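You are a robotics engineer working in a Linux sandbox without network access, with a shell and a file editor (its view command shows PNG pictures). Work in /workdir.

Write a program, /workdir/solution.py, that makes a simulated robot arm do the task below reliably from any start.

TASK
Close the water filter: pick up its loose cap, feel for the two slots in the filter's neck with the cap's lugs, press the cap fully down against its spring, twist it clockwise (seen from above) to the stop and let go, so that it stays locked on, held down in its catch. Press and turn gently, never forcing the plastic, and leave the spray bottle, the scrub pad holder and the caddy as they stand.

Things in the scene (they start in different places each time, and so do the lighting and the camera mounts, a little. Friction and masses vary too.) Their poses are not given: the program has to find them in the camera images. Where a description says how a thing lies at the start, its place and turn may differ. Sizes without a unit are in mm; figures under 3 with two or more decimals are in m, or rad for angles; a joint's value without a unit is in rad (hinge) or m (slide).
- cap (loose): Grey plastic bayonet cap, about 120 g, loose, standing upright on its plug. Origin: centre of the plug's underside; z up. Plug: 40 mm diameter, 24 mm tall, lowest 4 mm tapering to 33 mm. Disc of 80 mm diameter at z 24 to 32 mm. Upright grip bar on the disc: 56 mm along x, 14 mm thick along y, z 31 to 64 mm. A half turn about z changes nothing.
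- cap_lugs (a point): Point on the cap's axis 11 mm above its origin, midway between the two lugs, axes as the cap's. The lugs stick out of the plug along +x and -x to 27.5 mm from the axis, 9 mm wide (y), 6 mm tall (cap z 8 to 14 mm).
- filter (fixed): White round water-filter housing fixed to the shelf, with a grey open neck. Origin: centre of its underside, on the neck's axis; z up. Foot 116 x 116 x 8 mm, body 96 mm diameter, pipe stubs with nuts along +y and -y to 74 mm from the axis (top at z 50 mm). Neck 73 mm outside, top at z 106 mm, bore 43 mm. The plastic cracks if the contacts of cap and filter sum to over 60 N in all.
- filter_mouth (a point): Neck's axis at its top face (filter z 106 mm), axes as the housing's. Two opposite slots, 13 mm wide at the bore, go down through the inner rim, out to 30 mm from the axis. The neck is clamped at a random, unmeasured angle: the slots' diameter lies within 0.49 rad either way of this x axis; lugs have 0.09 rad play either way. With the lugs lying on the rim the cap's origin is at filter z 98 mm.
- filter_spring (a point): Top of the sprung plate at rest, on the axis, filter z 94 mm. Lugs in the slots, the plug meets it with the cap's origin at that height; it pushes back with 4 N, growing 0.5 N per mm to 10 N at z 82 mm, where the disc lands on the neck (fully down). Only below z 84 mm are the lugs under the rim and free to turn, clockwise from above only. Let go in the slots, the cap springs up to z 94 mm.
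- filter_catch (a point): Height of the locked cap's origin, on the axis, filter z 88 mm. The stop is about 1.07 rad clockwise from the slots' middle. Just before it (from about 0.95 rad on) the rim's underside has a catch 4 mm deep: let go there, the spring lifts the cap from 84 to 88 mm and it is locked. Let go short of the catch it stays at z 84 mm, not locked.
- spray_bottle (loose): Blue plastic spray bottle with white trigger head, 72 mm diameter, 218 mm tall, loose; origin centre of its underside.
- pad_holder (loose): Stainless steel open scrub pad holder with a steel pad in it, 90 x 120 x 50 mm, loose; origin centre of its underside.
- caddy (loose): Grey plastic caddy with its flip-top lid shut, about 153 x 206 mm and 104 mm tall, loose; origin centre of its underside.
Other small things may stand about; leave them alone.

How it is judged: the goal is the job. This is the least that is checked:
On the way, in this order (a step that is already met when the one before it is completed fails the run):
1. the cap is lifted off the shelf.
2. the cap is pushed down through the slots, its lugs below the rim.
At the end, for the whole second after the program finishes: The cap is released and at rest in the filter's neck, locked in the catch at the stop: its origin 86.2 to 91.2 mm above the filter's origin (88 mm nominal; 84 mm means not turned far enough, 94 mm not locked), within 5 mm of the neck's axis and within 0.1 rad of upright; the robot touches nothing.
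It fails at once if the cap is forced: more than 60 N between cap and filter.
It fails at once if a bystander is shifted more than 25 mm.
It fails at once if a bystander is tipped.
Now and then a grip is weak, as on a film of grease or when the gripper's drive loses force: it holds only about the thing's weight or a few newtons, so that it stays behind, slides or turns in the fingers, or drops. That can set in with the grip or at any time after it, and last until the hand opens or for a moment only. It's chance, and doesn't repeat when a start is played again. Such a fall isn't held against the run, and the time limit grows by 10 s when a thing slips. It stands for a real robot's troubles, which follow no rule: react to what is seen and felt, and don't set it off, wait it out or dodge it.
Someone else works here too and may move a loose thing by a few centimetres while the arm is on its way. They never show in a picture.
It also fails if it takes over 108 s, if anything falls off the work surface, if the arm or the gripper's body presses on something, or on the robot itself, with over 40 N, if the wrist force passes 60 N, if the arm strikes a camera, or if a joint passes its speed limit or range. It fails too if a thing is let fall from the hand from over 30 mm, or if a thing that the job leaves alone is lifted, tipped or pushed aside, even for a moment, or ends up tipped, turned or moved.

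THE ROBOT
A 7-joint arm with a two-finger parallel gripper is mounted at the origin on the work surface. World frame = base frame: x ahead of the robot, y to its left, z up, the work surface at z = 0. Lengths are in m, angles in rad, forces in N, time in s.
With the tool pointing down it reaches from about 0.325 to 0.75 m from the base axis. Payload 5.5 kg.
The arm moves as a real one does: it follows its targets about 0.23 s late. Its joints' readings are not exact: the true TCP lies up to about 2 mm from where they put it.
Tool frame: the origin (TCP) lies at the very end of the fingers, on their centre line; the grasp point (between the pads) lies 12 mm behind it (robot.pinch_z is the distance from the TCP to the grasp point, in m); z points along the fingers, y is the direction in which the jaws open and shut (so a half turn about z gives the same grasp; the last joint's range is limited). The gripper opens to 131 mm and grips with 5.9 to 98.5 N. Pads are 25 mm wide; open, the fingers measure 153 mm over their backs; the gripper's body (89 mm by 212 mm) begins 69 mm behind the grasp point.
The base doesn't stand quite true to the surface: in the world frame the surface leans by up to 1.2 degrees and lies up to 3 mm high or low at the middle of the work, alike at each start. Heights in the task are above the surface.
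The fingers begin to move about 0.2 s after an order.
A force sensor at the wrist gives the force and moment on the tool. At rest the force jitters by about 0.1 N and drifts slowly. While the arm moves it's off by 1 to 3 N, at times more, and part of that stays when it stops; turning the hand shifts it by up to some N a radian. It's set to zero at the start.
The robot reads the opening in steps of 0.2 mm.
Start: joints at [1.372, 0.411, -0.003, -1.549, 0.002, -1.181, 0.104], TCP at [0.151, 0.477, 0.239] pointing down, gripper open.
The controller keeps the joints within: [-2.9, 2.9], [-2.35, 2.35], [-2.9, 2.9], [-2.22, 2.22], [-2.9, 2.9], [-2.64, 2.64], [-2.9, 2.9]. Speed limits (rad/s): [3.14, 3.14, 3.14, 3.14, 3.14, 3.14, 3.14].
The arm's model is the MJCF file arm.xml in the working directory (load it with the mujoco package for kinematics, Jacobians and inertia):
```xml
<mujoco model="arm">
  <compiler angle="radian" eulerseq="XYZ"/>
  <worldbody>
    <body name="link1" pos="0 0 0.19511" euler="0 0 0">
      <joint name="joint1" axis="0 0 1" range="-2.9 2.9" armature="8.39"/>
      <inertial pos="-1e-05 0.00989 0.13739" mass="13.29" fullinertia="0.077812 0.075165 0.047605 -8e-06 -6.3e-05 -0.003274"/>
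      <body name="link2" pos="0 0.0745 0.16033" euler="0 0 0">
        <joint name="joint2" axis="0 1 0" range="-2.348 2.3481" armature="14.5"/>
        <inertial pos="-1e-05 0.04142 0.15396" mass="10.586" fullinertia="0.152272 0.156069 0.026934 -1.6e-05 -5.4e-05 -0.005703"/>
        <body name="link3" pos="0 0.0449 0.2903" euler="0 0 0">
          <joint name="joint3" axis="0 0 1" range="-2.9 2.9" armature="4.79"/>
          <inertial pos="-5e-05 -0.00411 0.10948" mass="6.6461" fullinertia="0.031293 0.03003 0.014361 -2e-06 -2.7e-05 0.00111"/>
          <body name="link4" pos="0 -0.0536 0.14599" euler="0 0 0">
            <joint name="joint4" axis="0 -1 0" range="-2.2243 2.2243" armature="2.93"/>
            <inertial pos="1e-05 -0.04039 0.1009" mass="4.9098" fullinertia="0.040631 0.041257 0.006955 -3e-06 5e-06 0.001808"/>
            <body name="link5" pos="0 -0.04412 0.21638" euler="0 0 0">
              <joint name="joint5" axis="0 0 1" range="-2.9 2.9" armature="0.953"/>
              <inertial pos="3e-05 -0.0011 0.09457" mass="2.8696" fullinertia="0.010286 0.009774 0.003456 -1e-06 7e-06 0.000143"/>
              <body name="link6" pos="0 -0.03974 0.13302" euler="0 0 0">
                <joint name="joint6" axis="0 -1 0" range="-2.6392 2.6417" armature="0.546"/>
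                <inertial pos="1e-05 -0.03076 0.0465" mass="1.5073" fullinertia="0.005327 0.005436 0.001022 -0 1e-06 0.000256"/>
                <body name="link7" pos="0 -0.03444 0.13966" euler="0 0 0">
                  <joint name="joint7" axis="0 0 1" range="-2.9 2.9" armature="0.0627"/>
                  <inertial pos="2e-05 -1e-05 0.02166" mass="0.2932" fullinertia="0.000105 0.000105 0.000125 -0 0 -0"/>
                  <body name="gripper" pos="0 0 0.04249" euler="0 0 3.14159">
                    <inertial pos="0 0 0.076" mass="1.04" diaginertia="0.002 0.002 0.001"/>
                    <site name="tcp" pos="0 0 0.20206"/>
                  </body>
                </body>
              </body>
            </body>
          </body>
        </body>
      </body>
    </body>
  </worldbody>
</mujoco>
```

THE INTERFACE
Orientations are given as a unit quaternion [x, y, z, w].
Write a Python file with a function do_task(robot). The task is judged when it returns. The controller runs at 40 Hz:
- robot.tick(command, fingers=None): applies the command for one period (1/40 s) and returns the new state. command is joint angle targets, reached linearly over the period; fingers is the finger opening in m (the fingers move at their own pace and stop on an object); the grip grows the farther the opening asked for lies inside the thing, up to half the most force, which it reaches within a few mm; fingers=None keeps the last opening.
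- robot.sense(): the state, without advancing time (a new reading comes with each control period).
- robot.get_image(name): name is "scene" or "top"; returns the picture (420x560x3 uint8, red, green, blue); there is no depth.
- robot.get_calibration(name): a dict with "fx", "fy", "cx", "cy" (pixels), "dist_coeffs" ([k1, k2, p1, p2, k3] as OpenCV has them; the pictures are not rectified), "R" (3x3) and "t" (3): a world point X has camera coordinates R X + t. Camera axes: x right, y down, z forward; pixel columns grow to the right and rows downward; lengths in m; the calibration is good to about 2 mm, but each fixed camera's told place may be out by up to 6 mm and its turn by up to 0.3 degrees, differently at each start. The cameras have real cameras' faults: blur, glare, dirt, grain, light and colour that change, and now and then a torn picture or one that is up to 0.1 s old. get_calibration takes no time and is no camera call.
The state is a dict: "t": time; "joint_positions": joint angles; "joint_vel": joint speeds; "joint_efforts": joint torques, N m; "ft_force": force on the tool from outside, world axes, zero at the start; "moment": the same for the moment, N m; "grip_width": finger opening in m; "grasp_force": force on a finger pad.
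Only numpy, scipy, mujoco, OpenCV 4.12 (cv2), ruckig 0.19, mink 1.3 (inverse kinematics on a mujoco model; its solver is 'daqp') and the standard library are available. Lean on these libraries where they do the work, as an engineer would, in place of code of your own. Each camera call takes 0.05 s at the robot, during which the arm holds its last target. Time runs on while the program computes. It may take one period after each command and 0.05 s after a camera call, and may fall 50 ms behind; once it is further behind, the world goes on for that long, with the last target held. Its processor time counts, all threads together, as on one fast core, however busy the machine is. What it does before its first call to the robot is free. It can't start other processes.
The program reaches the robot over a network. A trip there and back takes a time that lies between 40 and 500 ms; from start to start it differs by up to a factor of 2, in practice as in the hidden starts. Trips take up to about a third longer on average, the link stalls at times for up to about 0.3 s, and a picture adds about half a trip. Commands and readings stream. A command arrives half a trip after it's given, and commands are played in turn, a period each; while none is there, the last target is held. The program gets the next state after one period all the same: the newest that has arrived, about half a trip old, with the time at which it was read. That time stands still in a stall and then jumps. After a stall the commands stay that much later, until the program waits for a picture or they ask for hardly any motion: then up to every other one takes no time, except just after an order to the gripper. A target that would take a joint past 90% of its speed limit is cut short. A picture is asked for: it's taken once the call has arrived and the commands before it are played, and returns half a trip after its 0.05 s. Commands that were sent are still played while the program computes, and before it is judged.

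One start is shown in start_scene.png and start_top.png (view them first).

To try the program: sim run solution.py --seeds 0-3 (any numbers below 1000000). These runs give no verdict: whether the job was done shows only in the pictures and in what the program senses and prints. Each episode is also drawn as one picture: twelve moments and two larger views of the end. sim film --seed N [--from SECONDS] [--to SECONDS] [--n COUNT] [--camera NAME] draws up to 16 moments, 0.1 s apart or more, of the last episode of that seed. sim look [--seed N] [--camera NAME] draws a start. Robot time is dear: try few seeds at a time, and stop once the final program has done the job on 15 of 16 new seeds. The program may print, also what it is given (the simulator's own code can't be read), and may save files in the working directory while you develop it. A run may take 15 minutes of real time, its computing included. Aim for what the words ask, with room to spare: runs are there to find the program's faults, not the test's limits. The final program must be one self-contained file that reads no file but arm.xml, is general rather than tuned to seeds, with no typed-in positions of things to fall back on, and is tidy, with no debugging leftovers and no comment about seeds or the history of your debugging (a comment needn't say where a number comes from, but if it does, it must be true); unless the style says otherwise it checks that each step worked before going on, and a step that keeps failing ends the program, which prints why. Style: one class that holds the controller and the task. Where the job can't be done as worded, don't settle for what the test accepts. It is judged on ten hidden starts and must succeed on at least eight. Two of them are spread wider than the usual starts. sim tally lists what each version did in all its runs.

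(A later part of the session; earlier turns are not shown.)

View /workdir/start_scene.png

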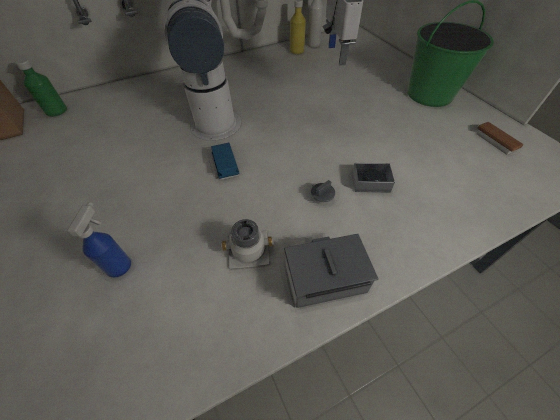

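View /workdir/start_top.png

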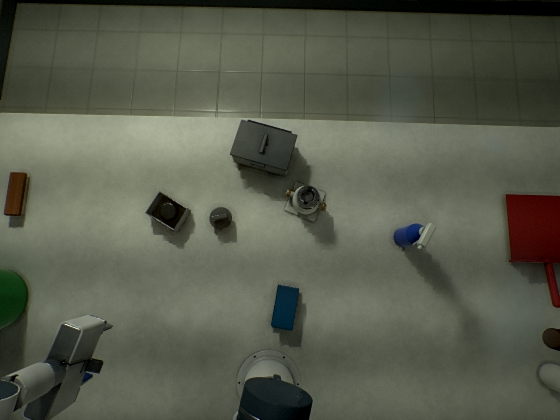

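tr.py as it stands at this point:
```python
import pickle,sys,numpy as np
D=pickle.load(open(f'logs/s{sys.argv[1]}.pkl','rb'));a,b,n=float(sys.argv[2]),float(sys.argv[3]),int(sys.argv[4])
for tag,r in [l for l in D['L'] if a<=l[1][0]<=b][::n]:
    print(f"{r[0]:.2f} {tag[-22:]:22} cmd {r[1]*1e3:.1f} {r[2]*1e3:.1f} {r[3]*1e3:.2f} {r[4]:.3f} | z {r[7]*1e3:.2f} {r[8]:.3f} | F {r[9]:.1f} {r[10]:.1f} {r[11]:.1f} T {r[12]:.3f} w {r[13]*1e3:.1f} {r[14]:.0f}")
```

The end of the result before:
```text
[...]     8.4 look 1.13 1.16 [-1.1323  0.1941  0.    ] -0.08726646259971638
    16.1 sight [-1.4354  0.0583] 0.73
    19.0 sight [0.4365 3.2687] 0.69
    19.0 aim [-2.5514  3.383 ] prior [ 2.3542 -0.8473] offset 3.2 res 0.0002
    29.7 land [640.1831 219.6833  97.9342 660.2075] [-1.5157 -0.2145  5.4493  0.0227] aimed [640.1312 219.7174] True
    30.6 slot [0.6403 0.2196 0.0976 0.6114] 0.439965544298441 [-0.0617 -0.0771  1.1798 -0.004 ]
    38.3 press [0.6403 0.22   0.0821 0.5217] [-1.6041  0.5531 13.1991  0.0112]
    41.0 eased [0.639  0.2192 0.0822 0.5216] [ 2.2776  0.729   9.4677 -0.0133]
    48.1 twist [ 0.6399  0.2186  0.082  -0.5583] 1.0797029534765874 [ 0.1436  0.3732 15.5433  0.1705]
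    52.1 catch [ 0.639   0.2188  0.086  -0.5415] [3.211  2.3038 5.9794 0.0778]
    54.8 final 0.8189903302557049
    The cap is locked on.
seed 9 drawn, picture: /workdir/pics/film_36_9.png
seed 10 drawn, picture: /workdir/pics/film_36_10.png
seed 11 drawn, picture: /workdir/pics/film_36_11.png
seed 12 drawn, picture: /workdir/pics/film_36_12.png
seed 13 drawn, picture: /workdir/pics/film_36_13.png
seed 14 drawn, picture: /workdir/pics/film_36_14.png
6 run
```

```bash
cd /workdir; python tr.py 9 38.6 46.5 8; python tr.py 12 29 35 10;  python tr.py 12 47.5 56 8
```

```text
38.60 st/lock_cap/press/feel cmd 452.2 161.7 117.31 0.267 | z 118.02 0.266 | F -1.2 -0.3 10.5 T 0.030 w 13.8 49
38.80 st/lock_cap/press/feel cmd 452.2 161.7 117.11 0.267 | z 117.99 0.266 | F -1.8 -0.5 12.8 T 0.033 w 13.8 49
38.97 st/lock_cap/press/feel cmd 452.2 161.7 119.48 0.267 | z 117.96 0.266 | F -2.3 -0.4 14.9 T 0.041 w 13.8 49
39.20 st/lock_cap/press/feel cmd 452.2 161.7 120.60 0.267 | z 117.97 0.266 | F -2.6 -0.5 15.8 T 0.033 w 13.8 49
39.38 st/lock_cap/press/feel cmd 452.2 161.7 120.84 0.267 | z 117.98 0.266 | F -1.2 -0.1 14.3 T 0.030 w 13.8 49
39.60 st/lock_cap/press/feel cmd 452.2 161.7 121.08 0.267 | z 118.01 0.266 | F 1.2 0.7 11.6 T -0.005 w 13.8 49
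39.78 st/lock_cap/press/feel cmd 452.2 161.7 121.32 0.267 | z 118.02 0.266 | F 2.0 1.0 10.8 T -0.015 w 13.8 49
39.99 st/lock_cap/press/feel cmd 452.2 161.7 121.56 0.267 | z 118.04 0.266 | F 1.9 0.9 10.7 T -0.018 w 13.8 49
40.17 st/lock_cap/press/feel cmd 452.2 161.7 121.80 0.267 | z 118.02 0.266 | F 2.0 0.7 10.7 T -0.016 w 13.8 49
40.38 st/lock_cap/press/feel cmd 452.2 161.7 122.04 0.267 | z 118.03 0.266 | F 1.8 0.8 10.6 T -0.011 w 13.8 49
40.58 st/lock_cap/press/feel cmd 452.2 161.7 122.28 0.267 | z 118.05 0.266 | F 2.0 0.8 10.6 T -0.018 w 13.8 49
40.80 st/lock_cap/press/feel cmd 452.2 161.7 122.52 0.267 | z 118.04 0.266 | F 2.6 1.0 9.9 T -0.009 w 13.8 49
40.98 st/lock_cap/press/feel cmd 452.2 161.7 122.76 0.267 | z 118.05 0.266 | F 3.2 1.1 9.5 T -0.008 w 13.8 49
41.18 st/lock_cap/press/feel cmd 452.2 161.7 123.00 0.267 | z 118.07 0.266 | F 3.8 1.3 9.2 T -0.005 w 13.8 49
41.40 st/lock_cap/press/feel cmd 452.2 161.7 118.15 0.267 | z 118.15 0.266 | F 3.7 1.3 8.8 T -0.007 w 13.8 49
41.60 st/lock_cap/twist/feel cmd 452.2 161.6 118.15 0.243 | z 118.60 0.266 | F 3.5 1.4 8.6 T -0.008 w 13.8 49
41.69 st/lock_cap/twist/feel cmd 452.3 161.5 118.15 0.219 | z 118.59 0.266 | F 3.5 1.1 8.6 T -0.001 w 13.8 49
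41.99 st/lock_cap/twist/feel cmd 452.3 161.4 118.15 0.195 | z 118.24 0.245 | F -1.8 -1.2 9.4 T 0.049 w 13.8 49
42.19 st/lock_cap/twist/feel cmd 452.3 161.3 118.15 0.171 | z 118.26 0.225 | F -2.3 -1.3 9.5 T 0.049 w 13.8 49
42.39 st/lock_cap/twist/feel cmd 452.3 161.2 118.15 0.147 | z 118.27 0.202 | F -1.3 -1.3 9.2 T 0.044 w 13.8 49
42.58 st/lock_cap/twist/feel cmd 452.3 161.1 118.15 0.123 | z 118.30 0.181 | F -1.3 -1.2 9.3 T 0.044 w 13.8 49
42.79 st/lock_cap/twist/feel cmd 452.3 160.9 118.15 0.099 | z 118.30 0.155 | F -0.9 -1.1 9.2 T 0.042 w 13.8 49
42.98 st/lock_cap/twist/feel cmd 452.4 160.8 118.15 0.075 | z 118.29 0.131 | F -0.5 -0.5 9.8 T 0.038 w 13.8 49
43.19 st/lock_cap/twist/feel cmd 452.4 160.6 118.15 0.023 | z 118.31 0.106 | F -0.4 -0.5 9.1 T 0.040 w 13.8 49
43.38 st/lock_cap/twist/feel cmd 452.4 160.3 118.15 -0.047 | z 118.31 0.083 | F -0.8 -0.2 9.3 T 0.041 w 13.8 49
43.59 st/lock_cap/twist/feel cmd 452.3 159.9 118.15 -0.117 | z 118.28 0.036 | F -0.9 -0.5 8.9 T 0.039 w 13.8 49
43.77 st/lock_cap/twist/feel cmd 452.3 159.6 118.15 -0.187 | z 118.20 -0.019 | F -0.2 -0.7 9.8 T 0.035 w 13.8 49
44.00 st/lock_cap/twist/feel cmd 452.2 159.3 118.15 -0.257 | z 118.07 -0.099 | F -0.0 -1.0 9.1 T 0.032 w 13.8 49
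44.18 st/lock_cap/twist/feel cmd 452.1 159.0 118.15 -0.327 | z 118.02 -0.163 | F -0.8 -0.9 10.3 T 0.052 w 13.8 49
44.38 st/lock_cap/twist/feel cmd 452.0 158.7 118.15 -0.397 | z 117.99 -0.233 | F -1.0 -0.6 12.8 T 0.076 w 13.8 49
44.59 st/lock_cap/twist/feel cmd 451.9 158.4 118.15 -0.467 | z 117.94 -0.306 | F -1.7 -0.6 16.0 T 0.104 w 13.8 49
44.80 st/lock_cap/twist/feel cmd 451.7 158.1 118.15 -0.537 | z 117.95 -0.378 | F -1.6 -0.4 17.6 T 0.117 w 13.8 49
44.99 st/lock_cap/twist/feel cmd 451.5 157.8 118.15 -0.607 | z 117.93 -0.445 | F -1.7 -0.9 19.9 T 0.136 w 13.8 49
45.17 st/lock_cap/twist/feel cmd 451.3 157.6 118.15 -0.677 | z 117.92 -0.509 | F -1.2 -1.4 21.6 T 0.149 w 13.8 49
45.40 st/lock_cap/twist/feel cmd 451.2 157.4 118.15 -0.725 | z 117.91 -0.588 | F -1.3 -0.5 24.0 T 0.167 w 13.8 49
45.59 t/lock_cap/regrip/wait cmd 451.6 157.9 118.15 -0.597 | z 117.89 -0.655 | F -1.2 -0.3 26.4 T 0.202 w 13.8 49
45.79 t/lock_cap/regrip/wait cmd 451.6 157.9 118.15 -0.597 | z 117.88 -0.681 | F -0.7 -0.7 28.3 T -0.093 w 13.8 49
46.00 grip/open_fingers/wait cmd 451.6 157.9 118.15 -0.597 | z 117.90 -0.622 | F 0.8 -0.0 26.9 T -0.188 w 13.8 49
46.17 grip/open_fingers/wait cmd 451.6 157.9 118.15 -0.597 | z 117.89 -0.607 | F 0.5 0.4 26.9 T -0.181 w 13.8 49
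46.39 t/lock_cap/regrip/move cmd 451.6 157.9 118.14 -0.597 | z 116.07 -0.599 | F 0.2 0.1 3.0 T 0.005 w 38.3 1
29.02 _slots/find_slots/feel cmd 574.3 168.3 133.65 0.023 | z 133.61 0.065 | F 0.5 -0.4 2.2 T 0.008 w 13.8 49
29.08 _slots/find_slots/feel cmd 574.3 168.2 133.65 -0.002 | z 133.56 0.058 | F 0.4 0.2 1.7 T 0.010 w 13.8 49
29.52 _slots/find_slots/feel cmd 574.3 168.2 133.65 -0.007 | z 133.12 0.024 | F -0.3 0.3 0.3 T 0.023 w 13.8 49
29.76 _slots/find_slots/feel cmd 574.2 168.1 133.50 -0.059 | z 133.06 0.008 | F -0.0 0.3 -0.2 T -0.001 w 13.8 49
29.99 _slots/find_slots/feel cmd 574.2 168.1 133.00 -0.059 | z 133.11 0.005 | F 0.2 0.1 -0.0 T 0.003 w 13.8 49
30.27 _slots/find_slots/feel cmd 574.2 168.1 132.50 -0.059 | z 133.09 -0.042 | F 0.1 0.4 -0.5 T 0.008 w 13.8 49
30.52 _slots/find_slots/feel cmd 574.2 168.1 132.00 -0.059 | z 133.12 -0.056 | F -0.1 0.3 0.1 T 0.010 w 13.8 49
30.75 _slots/find_slots/feel cmd 574.2 168.1 131.50 -0.059 | z 132.71 -0.058 | F -0.2 0.4 0.2 T 0.013 w 13.8 49
31.02 _slots/find_slots/feel cmd 574.2 168.1 131.00 -0.059 | z 132.53 -0.060 | F -0.3 0.6 0.1 T 0.018 w 13.8 49
31.25 _slots/find_slots/feel cmd 574.2 168.1 130.50 -0.059 | z 131.18 -0.059 | F 0.1 0.4 0.2 T -0.000 w 13.8 49
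31.42 _slots/find_slots/feel cmd 574.2 168.1 130.00 -0.059 | z 130.84 -0.059 | F 0.1 0.1 0.4 T 0.001 w 13.8 49
31.75 _slots/find_slots/feel cmd 574.2 168.1 129.50 -0.059 | z 130.31 -0.059 | F 0.1 -0.2 0.3 T -0.005 w 13.8 49
32.01 _slots/find_slots/feel cmd 574.2 168.1 129.00 -0.059 | z 130.06 -0.059 | F -0.9 -0.1 4.1 T 0.006 w 13.8 49
32.27 _slots/find_slots/feel cmd 574.2 168.1 128.50 -0.059 | z 129.33 -0.059 | F -0.8 0.1 4.6 T 0.004 w 13.8 49
32.50 st/lock_cap/press/feel cmd 574.2 168.1 127.95 -0.059 | z 128.81 -0.059 | F -0.7 0.2 4.5 T 0.009 w 13.8 49
32.77 st/lock_cap/press/feel cmd 574.2 168.1 126.95 -0.059 | z 128.24 -0.059 | F -0.8 0.4 4.6 T 0.004 w 13.8 49
33.01 st/lock_cap/press/feel cmd 574.2 168.1 125.95 -0.059 | z 127.80 -0.059 | F -0.7 0.3 4.9 T 0.005 w 13.8 49
33.27 st/lock_cap/press/feel cmd 574.2 168.1 124.95 -0.059 | z 126.93 -0.059 | F -0.8 0.2 5.3 T 0.004 w 13.8 49
33.51 st/lock_cap/press/feel cmd 574.2 168.1 123.95 -0.059 | z 125.99 -0.059 | F -0.8 0.5 5.9 T 0.008 w 13.8 49
33.77 st/lock_cap/press/feel cmd 574.2 168.1 122.95 -0.059 | z 124.96 -0.059 | F -0.4 0.5 6.0 T 0.007 w 13.8 49
34.02 st/lock_cap/press/feel cmd 574.2 168.1 121.95 -0.059 | z 124.00 -0.059 | F 0.1 0.3 6.5 T -0.001 w 13.8 49
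34.26 st/lock_cap/press/feel cmd 574.2 168.1 120.95 -0.059 | z 123.02 -0.059 | F 0.3 0.5 6.8 T 0.006 w 13.8 49
34.49 st/lock_cap/press/feel cmd 574.2 168.1 119.95 -0.059 | z 122.05 -0.059 | F 0.4 0.4 6.6 T 0.003 w 13.8 49
34.77 st/lock_cap/press/feel cmd 574.2 168.1 119.02 -0.059 | z 120.90 -0.059 | F 0.8 0.6 6.6 T -0.004 w 13.8 49
47.51 st/lock_cap/twist/feel cmd 573.4 166.5 113.94 -0.915 | z 113.74 -0.724 | F -0.0 -0.1 18.4 T 0.130 w 13.8 56
47.73 st/lock_cap/twist/feel cmd 573.3 166.5 113.94 -0.985 | z 113.70 -0.799 | F 0.0 -0.0 20.2 T 0.135 w 13.8 57
47.92 st/lock_cap/twist/feel cmd 573.2 166.4 113.94 -1.049 | z 113.70 -0.866 | F -1.0 0.4 21.7 T 0.151 w 13.8 57
48.12 t/lock_cap/regrip/wait cmd 573.4 166.5 113.94 -0.918 | z 113.69 -0.936 | F -0.2 0.7 23.6 T 0.163 w 13.8 58
48.32 t/lock_cap/regrip/wait cmd 573.4 166.5 113.94 -0.918 | z 113.68 -1.004 | F -0.3 0.5 24.5 T 0.194 w 13.8 59
48.52 grip/open_fingers/wait cmd 573.4 166.5 113.94 -0.918 | z 113.67 -1.014 | F 0.4 0.3 25.3 T -0.157 w 13.8 60
48.72 grip/open_fingers/wait cmd 573.4 166.5 113.94 -0.918 | z 113.67 -0.946 | F 0.7 0.3 25.0 T -0.148 w 13.8 60
48.92 grip/open_fingers/wait cmd 573.4 166.5 113.94 -0.918 | z 113.72 -0.925 | F 4.6 3.4 20.4 T 0.012 w 23.1 9
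49.12 t/lock_cap/regrip/move cmd 573.4 166.6 113.92 -0.922 | z 113.92 -0.920 | F 10.8 9.5 18.6 T -0.029 w 39.6 10
49.32 t/lock_cap/regrip/move cmd 573.4 166.6 113.88 -0.982 | z 113.95 -0.919 | F 10.6 10.2 19.5 T -0.041 w 39.7 9
49.42 t/lock_cap/regrip/move cmd 573.3 166.7 113.85 -1.004 | z 113.96 -0.919 | F 10.9 10.3 19.5 T -0.020 w 39.7 9
49.71 lock_cap/regrip/settle cmd 573.3 166.7 113.85 -1.004 | z 113.97 -0.970 | F 11.5 6.0 18.4 T 0.194 w 39.9 8
49.92 lock_cap/regrip/settle cmd 573.3 166.7 113.85 -1.004 | z 113.97 -0.993 | F 11.7 5.7 17.9 T 0.190 w 39.9 8
50.09 lock_cap/regrip/settle cmd 573.3 166.7 113.85 -1.004 | z 113.98 -0.999 | F 11.7 5.6 17.6 T 0.199 w 39.9 8
50.29 lock_cap/regrip/settle cmd 573.3 166.7 113.85 -1.004 | z 113.97 -1.000 | F 11.8 5.7 17.7 T 0.201 w 39.9 8
50.46 lock_cap/regrip/settle cmd 573.3 166.7 113.85 -1.004 | z 113.98 -1.000 | F 11.7 5.7 17.6 T 0.205 w 39.9 8
50.71 lock_cap/regrip/settle cmd 573.3 166.7 113.85 -1.004 | z 113.95 -1.001 | F 11.6 5.7 17.7 T 0.200 w 39.9 8
50.92 lock_cap/regrip/settle cmd 573.3 166.7 113.85 -1.004 | z 113.98 -1.001 | F 11.7 5.7 17.8 T 0.203 w 39.9 8
51.09 rip/close_fingers/wait cmd 573.3 166.7 113.85 -1.004 | z 113.97 -1.001 | F 11.8 5.7 17.8 T 0.202 w 39.9 8
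51.32 rip/close_fingers/wait cmd 573.3 166.7 113.85 -1.004 | z 113.99 -1.001 | F 11.7 5.6 17.7 T 0.203 w 39.9 8
51.52 rip/close_fingers/wait cmd 573.3 166.7 113.85 -1.004 | z 113.64 -1.003 | F -3.4 -1.3 28.2 T 0.018 w 17.4 14
51.72 rip/close_fingers/wait cmd 573.3 166.7 113.85 -1.004 | z 113.62 -1.004 | F -6.1 -2.3 29.4 T 0.062 w 13.8 58
51.91 t/lock_cap/regrip/wait cmd 574.1 166.1 113.63 -1.004 | z 113.63 -1.004 | F -6.1 -2.6 29.6 T 0.055 w 13.8 59
52.09 t/lock_cap/regrip/wait cmd 574.1 166.1 113.63 -1.004 | z 113.64 -1.004 | F -6.1 -2.4 29.6 T 0.058 w 13.8 59
52.33 grip/open_fingers/wait cmd 574.1 166.1 113.63 -1.004 | z 113.61 -1.004 | F -6.4 -0.5 29.9 T 0.096 w 13.8 59
52.52 grip/open_fingers/wait cmd 574.1 166.1 113.63 -1.004 | z 113.61 -1.004 | F -6.6 -0.2 30.1 T 0.098 w 13.8 59
52.72 grip/open_fingers/wait cmd 574.1 166.1 113.63 -1.004 | z 113.93 -1.003 | F 11.9 6.7 17.6 T 0.010 w 30.0 7
52.92 t/lock_cap/regrip/move cmd 573.9 166.3 113.72 -1.000 | z 113.91 -1.004 | F 10.9 8.3 18.8 T -0.019 w 39.7 9
53.10 t/lock_cap/regrip/move cmd 573.4 166.7 113.92 -0.984 | z 113.96 -1.003 | F 11.4 8.3 18.5 T -0.025 w 39.7 8
53.31 lock_cap/regrip/settle cmd 573.4 166.7 113.92 -0.984 | z 113.97 -0.997 | F 10.8 8.6 18.6 T -0.083 w 39.9 9
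53.49 lock_cap/regrip/settle cmd 573.4 166.7 113.92 -0.984 | z 113.95 -0.990 | F 10.2 9.4 19.5 T -0.113 w 39.9 9
53.71 lock_cap/regrip/settle cmd 573.4 166.7 113.92 -0.984 | z 113.94 -0.987 | F 9.8 9.9 19.7 T -0.128 w 39.9 9
53.88 lock_cap/regrip/settle cmd 573.4 166.7 113.92 -0.984 | z 113.92 -0.987 | F 9.9 9.8 19.8 T -0.128 w 39.9 9
54.12 lock_cap/regrip/settle cmd 573.4 166.7 113.92 -0.984 | z 113.93 -0.987 | F 10.0 9.7 19.8 T -0.127 w 39.9 9
54.32 lock_cap/regrip/settle cmd 573.4 166.7 113.92 -0.984 | z 113.95 -0.987 | F 9.9 9.8 19.9 T -0.122 w 39.9 9
54.52 lock_cap/regrip/settle cmd 573.4 166.7 113.92 -0.984 | z 113.94 -0.987 | F 10.0 9.8 19.7 T -0.127 w 39.9 9
54.70 rip/close_fingers/wait cmd 573.4 166.7 113.92 -0.984 | z 113.95 -0.987 | F 9.9 9.9 19.8 T -0.131 w 39.9 9
54.92 rip/close_fingers/wait cmd 573.4 166.7 113.92 -0.984 | z 113.94 -0.987 | F 9.9 9.9 19.8 T -0.123 w 39.9 9
55.11 rip/close_fingers/wait cmd 573.4 166.7 113.92 -0.984 | z 113.63 -0.987 | F -3.9 -0.3 28.5 T 0.022 w 17.4 15
55.32 rip/close_fingers/wait cmd 573.4 166.7 113.92 -0.984 | z 113.61 -0.987 | F -5.9 -2.9 28.6 T 0.047 w 13.8 58
55.50 st/lock_cap/press/feel cmd 573.4 166.7 114.61 -0.984 | z 113.62 -0.987 | F -5.9 -3.2 29.1 T 0.045 w 13.8 58
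55.72 st/lock_cap/press/feel cmd 573.4 166.7 116.17 -0.984 | z 113.64 -0.987 | F -5.9 -3.1 29.1 T 0.043 w 13.8 58
55.89 st/lock_cap/press/feel cmd 573.4 166.7 116.41 -0.984 | z 113.62 -0.987 | F -4.0 -2.7 27.1 T 0.043 w 13.8 58
```

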